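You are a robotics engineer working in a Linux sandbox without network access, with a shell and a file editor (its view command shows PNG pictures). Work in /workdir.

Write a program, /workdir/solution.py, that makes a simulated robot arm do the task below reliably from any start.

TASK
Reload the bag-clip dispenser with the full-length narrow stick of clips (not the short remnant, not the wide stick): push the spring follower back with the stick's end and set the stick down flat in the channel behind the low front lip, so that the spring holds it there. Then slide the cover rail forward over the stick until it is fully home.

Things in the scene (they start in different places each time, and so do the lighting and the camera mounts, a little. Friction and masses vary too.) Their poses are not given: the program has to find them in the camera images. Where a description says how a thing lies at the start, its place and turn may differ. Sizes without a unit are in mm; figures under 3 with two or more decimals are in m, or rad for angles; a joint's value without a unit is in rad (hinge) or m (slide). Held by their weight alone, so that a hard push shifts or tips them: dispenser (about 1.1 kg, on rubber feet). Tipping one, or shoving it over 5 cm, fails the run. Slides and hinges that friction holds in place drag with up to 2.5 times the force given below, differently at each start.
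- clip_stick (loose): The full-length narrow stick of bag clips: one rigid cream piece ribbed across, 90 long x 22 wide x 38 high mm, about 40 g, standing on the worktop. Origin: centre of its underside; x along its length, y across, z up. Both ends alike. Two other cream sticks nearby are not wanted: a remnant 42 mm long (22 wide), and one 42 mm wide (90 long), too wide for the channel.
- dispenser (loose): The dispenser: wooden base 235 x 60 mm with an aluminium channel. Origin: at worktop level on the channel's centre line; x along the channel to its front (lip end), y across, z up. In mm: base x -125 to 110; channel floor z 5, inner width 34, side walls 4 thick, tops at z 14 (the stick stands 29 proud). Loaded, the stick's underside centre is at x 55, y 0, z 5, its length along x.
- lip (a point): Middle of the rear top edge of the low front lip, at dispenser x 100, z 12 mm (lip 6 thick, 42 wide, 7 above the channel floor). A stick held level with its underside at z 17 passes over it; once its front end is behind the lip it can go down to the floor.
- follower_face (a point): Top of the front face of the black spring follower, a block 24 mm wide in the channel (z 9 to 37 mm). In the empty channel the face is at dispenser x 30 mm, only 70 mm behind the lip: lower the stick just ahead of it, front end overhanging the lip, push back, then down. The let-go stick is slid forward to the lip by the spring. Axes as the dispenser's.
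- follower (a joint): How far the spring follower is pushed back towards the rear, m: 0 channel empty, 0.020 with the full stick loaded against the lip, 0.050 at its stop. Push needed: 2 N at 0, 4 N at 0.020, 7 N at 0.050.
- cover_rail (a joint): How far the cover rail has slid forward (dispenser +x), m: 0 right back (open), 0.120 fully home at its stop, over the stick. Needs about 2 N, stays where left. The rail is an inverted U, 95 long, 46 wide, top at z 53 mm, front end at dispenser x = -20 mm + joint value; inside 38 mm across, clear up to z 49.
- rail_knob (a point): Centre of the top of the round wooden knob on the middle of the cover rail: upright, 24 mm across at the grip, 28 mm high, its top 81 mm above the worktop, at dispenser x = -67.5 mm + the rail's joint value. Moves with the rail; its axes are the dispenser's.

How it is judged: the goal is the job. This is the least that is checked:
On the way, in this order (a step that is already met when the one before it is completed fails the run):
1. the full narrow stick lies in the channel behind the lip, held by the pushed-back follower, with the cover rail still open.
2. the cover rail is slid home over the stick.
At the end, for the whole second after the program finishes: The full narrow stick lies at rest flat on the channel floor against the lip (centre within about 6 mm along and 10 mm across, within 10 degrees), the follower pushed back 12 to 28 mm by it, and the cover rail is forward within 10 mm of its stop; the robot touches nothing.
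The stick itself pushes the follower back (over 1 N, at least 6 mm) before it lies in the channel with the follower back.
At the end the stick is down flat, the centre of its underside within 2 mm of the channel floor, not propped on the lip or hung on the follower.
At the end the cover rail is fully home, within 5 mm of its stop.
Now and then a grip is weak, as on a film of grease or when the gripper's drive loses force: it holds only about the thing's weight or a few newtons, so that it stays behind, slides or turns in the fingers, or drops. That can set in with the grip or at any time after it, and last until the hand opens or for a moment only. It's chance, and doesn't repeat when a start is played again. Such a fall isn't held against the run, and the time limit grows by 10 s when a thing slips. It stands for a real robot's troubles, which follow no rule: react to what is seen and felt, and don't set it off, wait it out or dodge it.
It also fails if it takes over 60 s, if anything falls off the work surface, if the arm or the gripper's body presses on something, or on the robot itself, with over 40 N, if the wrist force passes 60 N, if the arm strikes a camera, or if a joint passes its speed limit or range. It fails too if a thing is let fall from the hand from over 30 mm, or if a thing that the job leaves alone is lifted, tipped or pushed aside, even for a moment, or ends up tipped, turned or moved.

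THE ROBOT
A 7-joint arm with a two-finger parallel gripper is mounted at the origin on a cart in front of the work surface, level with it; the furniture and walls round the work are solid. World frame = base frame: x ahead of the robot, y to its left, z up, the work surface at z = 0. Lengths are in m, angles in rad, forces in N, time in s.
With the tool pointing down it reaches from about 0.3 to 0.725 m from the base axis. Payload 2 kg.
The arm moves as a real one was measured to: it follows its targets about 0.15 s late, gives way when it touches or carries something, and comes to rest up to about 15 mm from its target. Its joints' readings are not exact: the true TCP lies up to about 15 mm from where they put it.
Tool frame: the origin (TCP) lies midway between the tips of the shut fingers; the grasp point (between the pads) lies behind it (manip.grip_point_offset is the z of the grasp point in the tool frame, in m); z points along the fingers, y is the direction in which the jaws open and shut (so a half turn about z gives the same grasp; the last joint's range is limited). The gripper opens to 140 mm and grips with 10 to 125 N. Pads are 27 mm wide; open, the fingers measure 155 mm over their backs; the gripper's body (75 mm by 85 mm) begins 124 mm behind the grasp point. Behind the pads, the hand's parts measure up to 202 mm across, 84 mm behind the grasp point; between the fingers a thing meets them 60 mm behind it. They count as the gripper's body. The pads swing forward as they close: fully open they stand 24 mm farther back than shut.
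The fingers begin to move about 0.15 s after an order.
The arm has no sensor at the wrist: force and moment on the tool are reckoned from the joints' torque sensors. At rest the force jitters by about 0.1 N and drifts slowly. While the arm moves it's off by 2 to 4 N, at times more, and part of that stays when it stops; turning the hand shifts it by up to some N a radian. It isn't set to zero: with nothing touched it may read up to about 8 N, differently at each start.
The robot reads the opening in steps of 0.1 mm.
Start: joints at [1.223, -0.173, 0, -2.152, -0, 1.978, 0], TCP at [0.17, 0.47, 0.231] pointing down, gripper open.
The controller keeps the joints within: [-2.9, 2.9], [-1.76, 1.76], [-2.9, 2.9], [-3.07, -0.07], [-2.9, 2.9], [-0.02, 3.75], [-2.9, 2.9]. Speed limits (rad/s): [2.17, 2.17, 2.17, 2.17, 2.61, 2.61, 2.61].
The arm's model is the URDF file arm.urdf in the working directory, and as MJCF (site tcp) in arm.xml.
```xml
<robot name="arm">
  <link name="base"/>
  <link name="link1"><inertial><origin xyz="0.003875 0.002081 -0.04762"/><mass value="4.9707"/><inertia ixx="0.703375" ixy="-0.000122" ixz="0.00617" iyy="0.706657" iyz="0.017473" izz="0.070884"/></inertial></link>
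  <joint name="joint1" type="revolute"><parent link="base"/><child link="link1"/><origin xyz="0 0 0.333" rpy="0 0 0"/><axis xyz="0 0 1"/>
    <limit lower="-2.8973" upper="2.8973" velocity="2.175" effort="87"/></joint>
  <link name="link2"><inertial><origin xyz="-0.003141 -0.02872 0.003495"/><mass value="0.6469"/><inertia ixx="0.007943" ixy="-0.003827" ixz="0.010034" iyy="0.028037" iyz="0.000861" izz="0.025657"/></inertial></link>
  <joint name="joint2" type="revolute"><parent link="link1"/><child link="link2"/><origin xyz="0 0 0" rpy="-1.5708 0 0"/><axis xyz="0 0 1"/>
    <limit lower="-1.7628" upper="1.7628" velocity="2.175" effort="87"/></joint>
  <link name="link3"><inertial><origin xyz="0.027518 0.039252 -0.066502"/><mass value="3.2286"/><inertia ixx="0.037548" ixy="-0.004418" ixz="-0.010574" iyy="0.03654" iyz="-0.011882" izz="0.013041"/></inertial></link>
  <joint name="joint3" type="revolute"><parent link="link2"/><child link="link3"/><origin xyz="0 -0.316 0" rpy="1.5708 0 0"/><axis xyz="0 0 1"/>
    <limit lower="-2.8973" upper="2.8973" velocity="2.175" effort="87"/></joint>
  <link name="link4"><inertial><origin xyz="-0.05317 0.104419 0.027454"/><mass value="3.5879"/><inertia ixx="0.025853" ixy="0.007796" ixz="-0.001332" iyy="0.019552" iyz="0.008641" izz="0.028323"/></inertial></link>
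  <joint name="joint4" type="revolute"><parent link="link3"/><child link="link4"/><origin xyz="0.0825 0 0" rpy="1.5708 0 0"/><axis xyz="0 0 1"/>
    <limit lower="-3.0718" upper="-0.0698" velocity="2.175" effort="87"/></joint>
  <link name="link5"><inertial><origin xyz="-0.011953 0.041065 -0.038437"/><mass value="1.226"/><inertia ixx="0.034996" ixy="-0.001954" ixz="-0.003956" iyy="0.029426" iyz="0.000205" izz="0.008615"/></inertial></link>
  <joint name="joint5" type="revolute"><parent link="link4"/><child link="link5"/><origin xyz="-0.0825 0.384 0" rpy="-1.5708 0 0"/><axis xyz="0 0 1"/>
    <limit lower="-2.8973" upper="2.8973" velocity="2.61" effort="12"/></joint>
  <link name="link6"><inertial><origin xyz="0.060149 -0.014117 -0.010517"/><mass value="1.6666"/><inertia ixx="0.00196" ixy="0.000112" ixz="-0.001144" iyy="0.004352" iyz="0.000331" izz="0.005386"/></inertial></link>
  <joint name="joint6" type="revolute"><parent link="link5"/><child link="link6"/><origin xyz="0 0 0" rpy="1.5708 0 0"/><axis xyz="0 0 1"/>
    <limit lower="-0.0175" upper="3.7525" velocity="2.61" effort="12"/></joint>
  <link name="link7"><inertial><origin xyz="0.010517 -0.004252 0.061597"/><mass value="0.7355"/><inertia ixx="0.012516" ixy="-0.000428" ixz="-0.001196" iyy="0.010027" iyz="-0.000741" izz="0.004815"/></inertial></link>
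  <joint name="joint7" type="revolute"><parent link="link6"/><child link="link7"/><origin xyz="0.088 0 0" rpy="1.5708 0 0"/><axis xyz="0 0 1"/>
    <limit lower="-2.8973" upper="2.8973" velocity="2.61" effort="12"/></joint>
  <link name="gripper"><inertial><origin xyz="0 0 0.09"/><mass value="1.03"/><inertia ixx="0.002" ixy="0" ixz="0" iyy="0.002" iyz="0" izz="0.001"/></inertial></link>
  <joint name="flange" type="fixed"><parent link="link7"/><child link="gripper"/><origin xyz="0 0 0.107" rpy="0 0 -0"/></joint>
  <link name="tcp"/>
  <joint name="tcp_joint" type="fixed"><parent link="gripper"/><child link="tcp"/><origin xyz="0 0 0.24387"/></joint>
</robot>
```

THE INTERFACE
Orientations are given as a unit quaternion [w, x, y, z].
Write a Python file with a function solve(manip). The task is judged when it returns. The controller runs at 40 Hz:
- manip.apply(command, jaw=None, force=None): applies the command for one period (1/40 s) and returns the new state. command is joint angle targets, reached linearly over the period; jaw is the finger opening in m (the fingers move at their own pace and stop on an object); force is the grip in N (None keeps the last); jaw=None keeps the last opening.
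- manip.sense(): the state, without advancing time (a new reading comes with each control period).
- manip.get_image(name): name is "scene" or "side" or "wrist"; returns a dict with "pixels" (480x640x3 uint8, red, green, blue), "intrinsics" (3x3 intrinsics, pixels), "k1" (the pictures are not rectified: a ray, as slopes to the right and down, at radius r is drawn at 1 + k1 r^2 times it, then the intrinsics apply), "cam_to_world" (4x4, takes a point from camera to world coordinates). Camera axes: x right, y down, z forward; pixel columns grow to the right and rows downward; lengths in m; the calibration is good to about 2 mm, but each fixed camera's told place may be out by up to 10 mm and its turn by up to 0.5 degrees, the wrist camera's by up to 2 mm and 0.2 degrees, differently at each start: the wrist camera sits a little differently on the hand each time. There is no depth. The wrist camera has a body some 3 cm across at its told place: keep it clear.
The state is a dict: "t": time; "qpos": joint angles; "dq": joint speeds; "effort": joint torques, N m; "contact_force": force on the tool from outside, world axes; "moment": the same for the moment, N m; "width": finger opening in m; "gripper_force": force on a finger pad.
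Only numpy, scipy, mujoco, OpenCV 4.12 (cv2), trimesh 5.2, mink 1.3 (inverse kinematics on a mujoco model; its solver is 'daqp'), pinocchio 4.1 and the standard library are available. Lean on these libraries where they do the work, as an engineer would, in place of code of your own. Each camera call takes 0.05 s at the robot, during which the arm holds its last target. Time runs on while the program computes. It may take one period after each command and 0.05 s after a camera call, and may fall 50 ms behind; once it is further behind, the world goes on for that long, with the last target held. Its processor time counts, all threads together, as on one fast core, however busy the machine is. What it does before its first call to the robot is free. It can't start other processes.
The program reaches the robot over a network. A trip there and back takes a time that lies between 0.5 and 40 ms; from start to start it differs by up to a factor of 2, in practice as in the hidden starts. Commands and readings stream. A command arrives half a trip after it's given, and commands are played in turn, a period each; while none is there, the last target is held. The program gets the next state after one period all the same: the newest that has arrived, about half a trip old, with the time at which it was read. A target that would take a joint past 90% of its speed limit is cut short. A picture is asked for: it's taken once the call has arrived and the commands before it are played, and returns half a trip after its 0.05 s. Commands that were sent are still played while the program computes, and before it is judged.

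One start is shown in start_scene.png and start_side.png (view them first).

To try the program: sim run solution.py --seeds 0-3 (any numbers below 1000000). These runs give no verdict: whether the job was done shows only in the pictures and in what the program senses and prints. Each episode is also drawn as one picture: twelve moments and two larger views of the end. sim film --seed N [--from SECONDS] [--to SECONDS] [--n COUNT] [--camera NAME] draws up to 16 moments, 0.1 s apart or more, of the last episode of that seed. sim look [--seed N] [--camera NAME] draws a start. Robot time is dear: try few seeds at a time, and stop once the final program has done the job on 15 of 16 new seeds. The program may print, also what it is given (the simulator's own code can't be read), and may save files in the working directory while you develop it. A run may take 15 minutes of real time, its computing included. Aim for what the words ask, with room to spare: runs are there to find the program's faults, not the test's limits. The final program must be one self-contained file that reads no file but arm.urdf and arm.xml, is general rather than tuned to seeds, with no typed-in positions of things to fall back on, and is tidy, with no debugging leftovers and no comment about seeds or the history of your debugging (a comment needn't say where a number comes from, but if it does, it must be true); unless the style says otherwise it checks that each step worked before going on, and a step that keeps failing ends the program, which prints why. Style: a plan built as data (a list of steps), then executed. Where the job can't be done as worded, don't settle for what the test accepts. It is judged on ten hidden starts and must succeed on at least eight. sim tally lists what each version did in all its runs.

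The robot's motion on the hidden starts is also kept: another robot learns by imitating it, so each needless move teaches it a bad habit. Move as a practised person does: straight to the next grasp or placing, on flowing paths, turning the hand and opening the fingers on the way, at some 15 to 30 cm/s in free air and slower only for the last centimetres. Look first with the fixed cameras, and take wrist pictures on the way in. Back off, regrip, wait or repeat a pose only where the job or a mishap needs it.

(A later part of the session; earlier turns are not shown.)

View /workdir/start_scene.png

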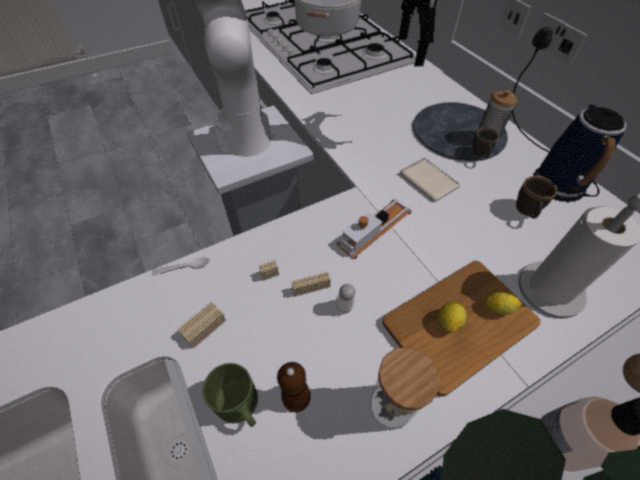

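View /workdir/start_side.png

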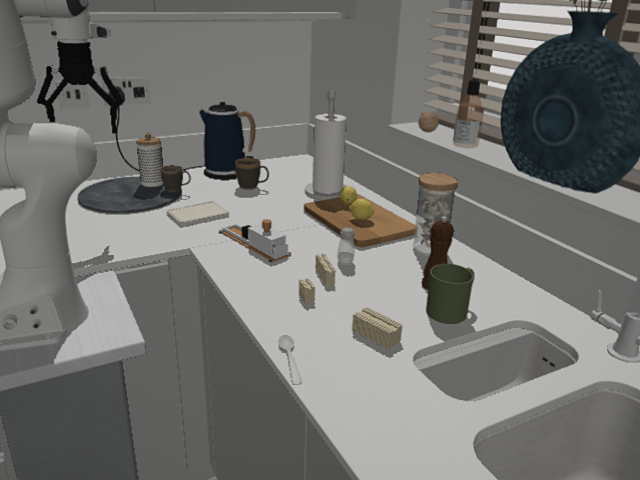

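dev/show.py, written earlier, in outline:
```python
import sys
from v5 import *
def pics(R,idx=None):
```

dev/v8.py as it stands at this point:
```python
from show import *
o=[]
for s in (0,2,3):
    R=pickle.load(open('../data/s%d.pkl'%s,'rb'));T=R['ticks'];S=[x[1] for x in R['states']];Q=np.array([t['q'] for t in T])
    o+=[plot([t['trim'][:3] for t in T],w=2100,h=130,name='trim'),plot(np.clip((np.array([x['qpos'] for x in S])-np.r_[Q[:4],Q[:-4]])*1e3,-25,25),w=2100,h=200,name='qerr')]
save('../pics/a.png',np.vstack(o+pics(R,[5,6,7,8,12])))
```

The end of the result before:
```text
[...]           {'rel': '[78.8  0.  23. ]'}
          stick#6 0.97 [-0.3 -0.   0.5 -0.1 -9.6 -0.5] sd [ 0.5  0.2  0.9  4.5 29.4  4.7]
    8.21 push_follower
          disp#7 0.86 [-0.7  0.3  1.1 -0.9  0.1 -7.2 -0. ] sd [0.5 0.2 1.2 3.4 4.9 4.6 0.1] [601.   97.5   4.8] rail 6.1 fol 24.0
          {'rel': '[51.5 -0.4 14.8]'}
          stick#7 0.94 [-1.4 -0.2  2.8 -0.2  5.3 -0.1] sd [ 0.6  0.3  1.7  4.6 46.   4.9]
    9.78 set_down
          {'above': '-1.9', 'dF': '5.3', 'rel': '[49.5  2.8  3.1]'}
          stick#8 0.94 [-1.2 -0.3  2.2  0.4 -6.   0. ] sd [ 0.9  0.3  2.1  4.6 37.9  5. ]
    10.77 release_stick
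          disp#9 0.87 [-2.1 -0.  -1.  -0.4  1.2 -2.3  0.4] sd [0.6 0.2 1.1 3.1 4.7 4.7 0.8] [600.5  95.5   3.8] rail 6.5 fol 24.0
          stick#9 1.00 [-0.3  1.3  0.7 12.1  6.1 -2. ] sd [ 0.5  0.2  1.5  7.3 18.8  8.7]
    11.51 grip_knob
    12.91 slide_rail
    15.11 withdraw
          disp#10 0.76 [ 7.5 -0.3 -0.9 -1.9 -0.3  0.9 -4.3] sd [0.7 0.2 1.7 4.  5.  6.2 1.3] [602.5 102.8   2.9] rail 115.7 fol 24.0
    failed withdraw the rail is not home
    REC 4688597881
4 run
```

```bash
cd /workdir/dev; cat > v8.py <<'E'
from show import *
L=lambda s:pickle.load(open('../data/s%d.pkl'%s,'rb'))
save('../pics/a.png',np.vstack(pics(L(3),[4,5,6,7,8,10])+[plots(L(3))]+[plots(L(7))]))
save('../pics/b.png',np.hstack([pics(L(s),[9,10])[0][:,:640] for s in (5,6,7)]))
E
python v8.py
```

View /workdir/pics/a.png

View /workdir/pics/b.png

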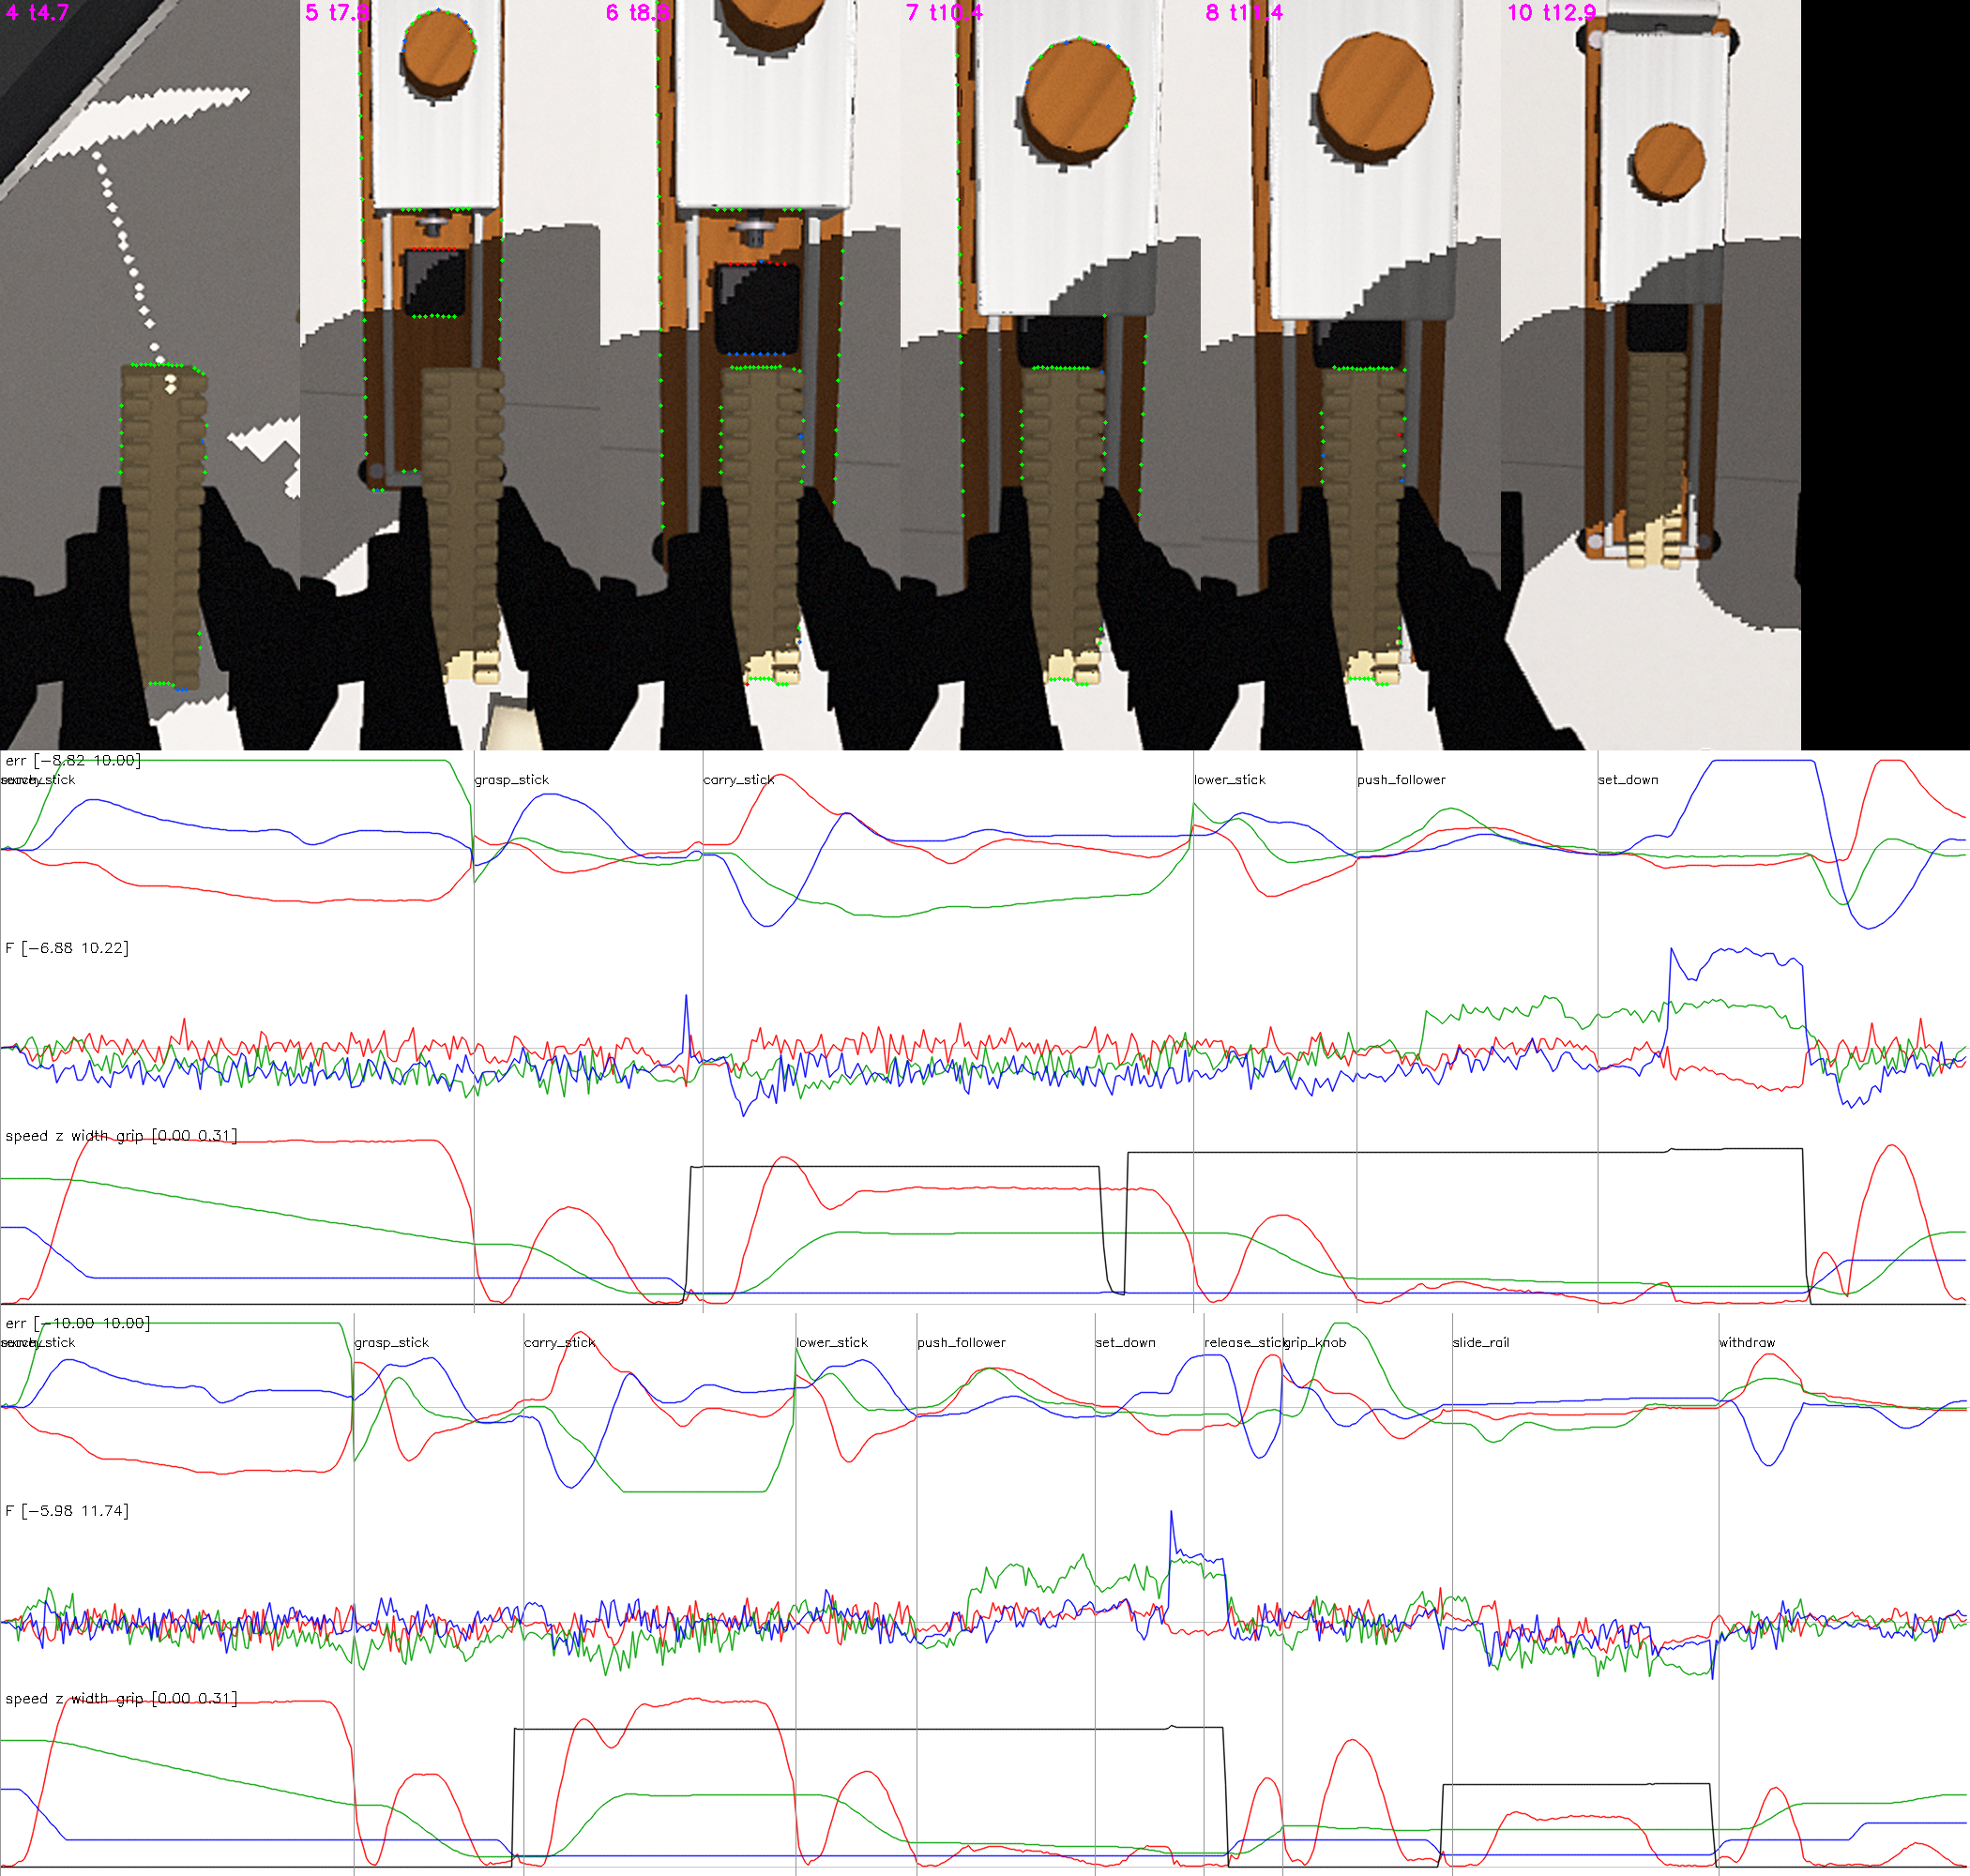

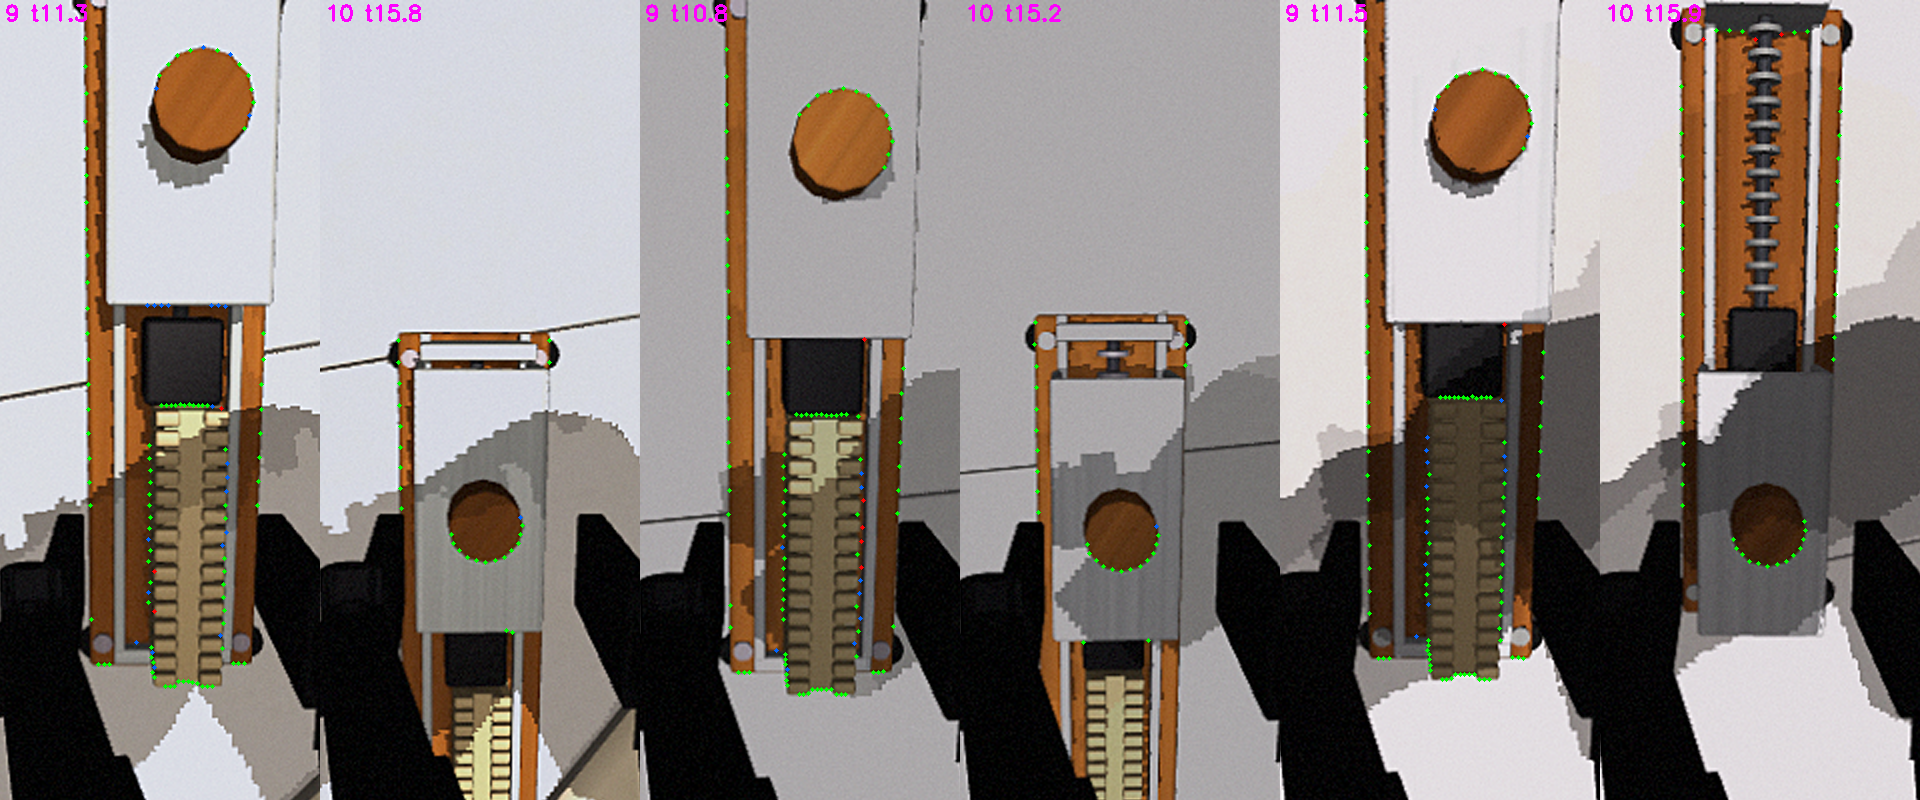

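```bash
cd /workdir/dev; cat > v9.py <<'E'
from show import *
np.set_printoptions(precision=1,suppress=True,linewidth=220)
for s in sys.argv[1:]:
    R=pickle.load(open('../data/s%s.pkl'%s,'rb'));i=[x[2] for x in R['steps'] if x[1]=='slide_rail'][0];S=[x[1] for x in R['states']];T=R['ticks']
    F=np.array([x['contact_force'] for x in S]);H=T[i]['hand'];F0=F[i-20:i-10].mean(0);print(s)
    for k in range(i-10,min(i+110,len(T)-8),8): print('  ',(T[k]['hand'][:3,3]-H[:3,3])@H[:3,:3]*1e3,(F[k:k+8].mean(0)-F0)@H[:3,:3],T[k]['trim'][:3]@H[:3,:3],'%.1f'%(S[k]['width']*1e3))
E
python v9.py 5 6 7; cd ..; sim film --seed 6 --from 12 --to 15 --n 6 --camera scene
```

```text
5
   [ 0.4  2.6 -1.2] [0.2 0.  0.8] [-0.6 -0.5  0.8] 47.9
   [-0. -0. -0.] [ 1.1  0.2 -0.4] [-0.2 -1.   0.9] 22.0
   [ 0.2  0.1 -0. ] [-3.  -1.1 -0.4] [ 0.4 -0.9  0.8] 22.0
   [2.8 0.4 0.1] [-4.6 -1.4 -1.6] [ 1.  -0.9  0.7] 22.0
   [20.5  0.1  0.2] [-3.3 -1.1 -1.2] [ 1.4 -0.8  0.6] 22.0
   [39.9 -0.1  0.2] [-3.3 -1.2 -0.8] [ 1.4 -0.8  0.5] 22.0
   [57.  -0.2  0.3] [-3.5 -1.1 -0.8] [ 1.5 -0.7  0.4] 22.0
   [75.2 -0.   0.4] [-3.4 -1.1  0. ] [ 1.5 -0.7  0.2] 22.0
   [93.2  0.1  0.4] [-2.7 -1.1 -0.2] [ 1.6 -0.6  0.1] 22.0
   [110.8   0.1   0.5] [-3.  -0.5 -0.2] [ 1.6 -0.6 -0.2] 22.0
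   [121.8   0.1   0.6] [-2.5  0.1  0.7] [ 1.5 -0.5 -0.6] 22.0
   [122.9   0.1   0.5] [-2.9  0.3  1.2] [ 1.4 -0.4 -1.3] 22.0
   [122.9   0.1   0.5] [-0.4  0.5  1.7] [ 1.3 -0.4 -1.9] 22.0
   [124.5   0.8  -0.7] [ 0.8  0.8 -0.4] [ 1.1 -0.4 -2.3] 47.9
   [127.1  -2.1   3.7] [ 1.3 -1.  -0.9] [ 0.6 -0.4 -2.2] 47.9
6
   [ 0.3  2.5 -1. ] [ 0.2  0.5 -0.4] [-1.3 -1.1  1.1] 47.9
   [-0. -0.  0.] [-0.5  1.4 -1.8] [-0.4 -1.7  1.3] 21.9
   [ 0.1  0.  -0. ] [-5.4 -0.2 -0.2] [ 0.5 -1.7  1.2] 21.9
   [2.5 0.4 0.1] [-5.6 -0.3 -1.9] [ 1.4 -1.8  1.2] 21.9
   [19.3 -0.8  0.2] [-3.7 -0.6 -2.3] [ 2.1 -1.8  1.2] 21.9
   [39.3 -2.   0.2] [-4.6 -0.2 -2.7] [ 2.4 -1.6  1.1] 21.9
   [57.1 -2.2  0.3] [-4.7 -0.9 -1.8] [ 2.6 -1.3  1. ] 21.9
   [75.2 -1.7  0.3] [-4.7 -0.3 -1.8] [ 2.8 -1.   1. ] 21.9
   [93.5 -1.3  0.4] [-4.5 -0.6 -1.6] [ 2.9 -0.8  0.9] 21.9
   [110.6  -1.2   0.5] [-4.2 -0.  -1.3] [ 3.  -0.5  0.7] 21.9
   [119.   -1.1   0.5] [-4.3 -0.5 -2. ] [ 2.6 -0.1  0.3] 21.9
   [119.4  -1.    0.5] [-3.8 -0.8 -1.6] [ 1.8  0.3 -0. ] 21.9
   [119.3  -0.9   0.4] [-0.1 -0.1 -0.5] [ 1.1  0.7 -0.4] 22.8
   [120.3  -0.9   0.4] [-0.6  0.4  0.2] [ 0.2  1.  -0.6] 47.9
   [121.4  -2.8   7.5] [ 0.3 -1.  -0.2] [-0.2  1.1 -0.5] 47.9
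7
   [ 0.5  2.1 -1.1] [ 1.4 -1.2  0.2] [-1.2 -0.3  0.7] 47.9
   [-0.  0. -0.] [ 2.  -0.2 -0.7] [-0.3 -0.8  0.8] 21.9
   [0.1 0.  0. ] [-1.9 -1.5 -1.4] [ 0.5 -0.8  0.7] 21.9
   [4.3 0.5 0.1] [-4.1 -0.4 -1.6] [ 1.3 -0.8  0.6] 21.9
   [22.2  0.4  0.2] [-3.7  0.2 -1.1] [ 1.6 -0.9  0.6] 21.9
   [40.1  0.3  0.2] [-3.7  0.4 -1.4] [ 1.6 -0.9  0.5] 21.9
   [57.6  0.3  0.3] [-3.3  0.2 -2. ] [ 1.7 -1.   0.4] 21.9
   [75.9  0.3  0.3] [-5.   0.9 -1.2] [ 1.7 -1.   0.3] 21.9
   [94.   0.3  0.4] [-3.9 -0.1 -1.2] [ 1.8 -1.   0.1] 21.9
   [110.6   0.3   0.5] [-4.3  1.2 -1.7] [ 1.8 -1.1 -0.1] 21.9
   [116.6   0.2   0.5] [-5.5  0.6 -2.6] [ 1.4 -1.2 -0.6] 21.9
   [116.6   0.2   0.5] [-6.   0.  -2.1] [ 1.3 -1.3 -1.1] 21.9
   [116.6   0.2   0.4] [-2.2 -0.6 -2.1] [ 1.3 -1.3 -1.5] 22.9
   [118.9  -0.6   0.3] [-1.1  0.1 -1.2] [ 0.9 -1.3 -1.8] 47.9
   [121.1  -4.9  10.4] [-1.2 -0.4 -0.3] [ 0.5 -1.  -1.7] 47.9
picture: /workdir/pics/part_0_6.png
```

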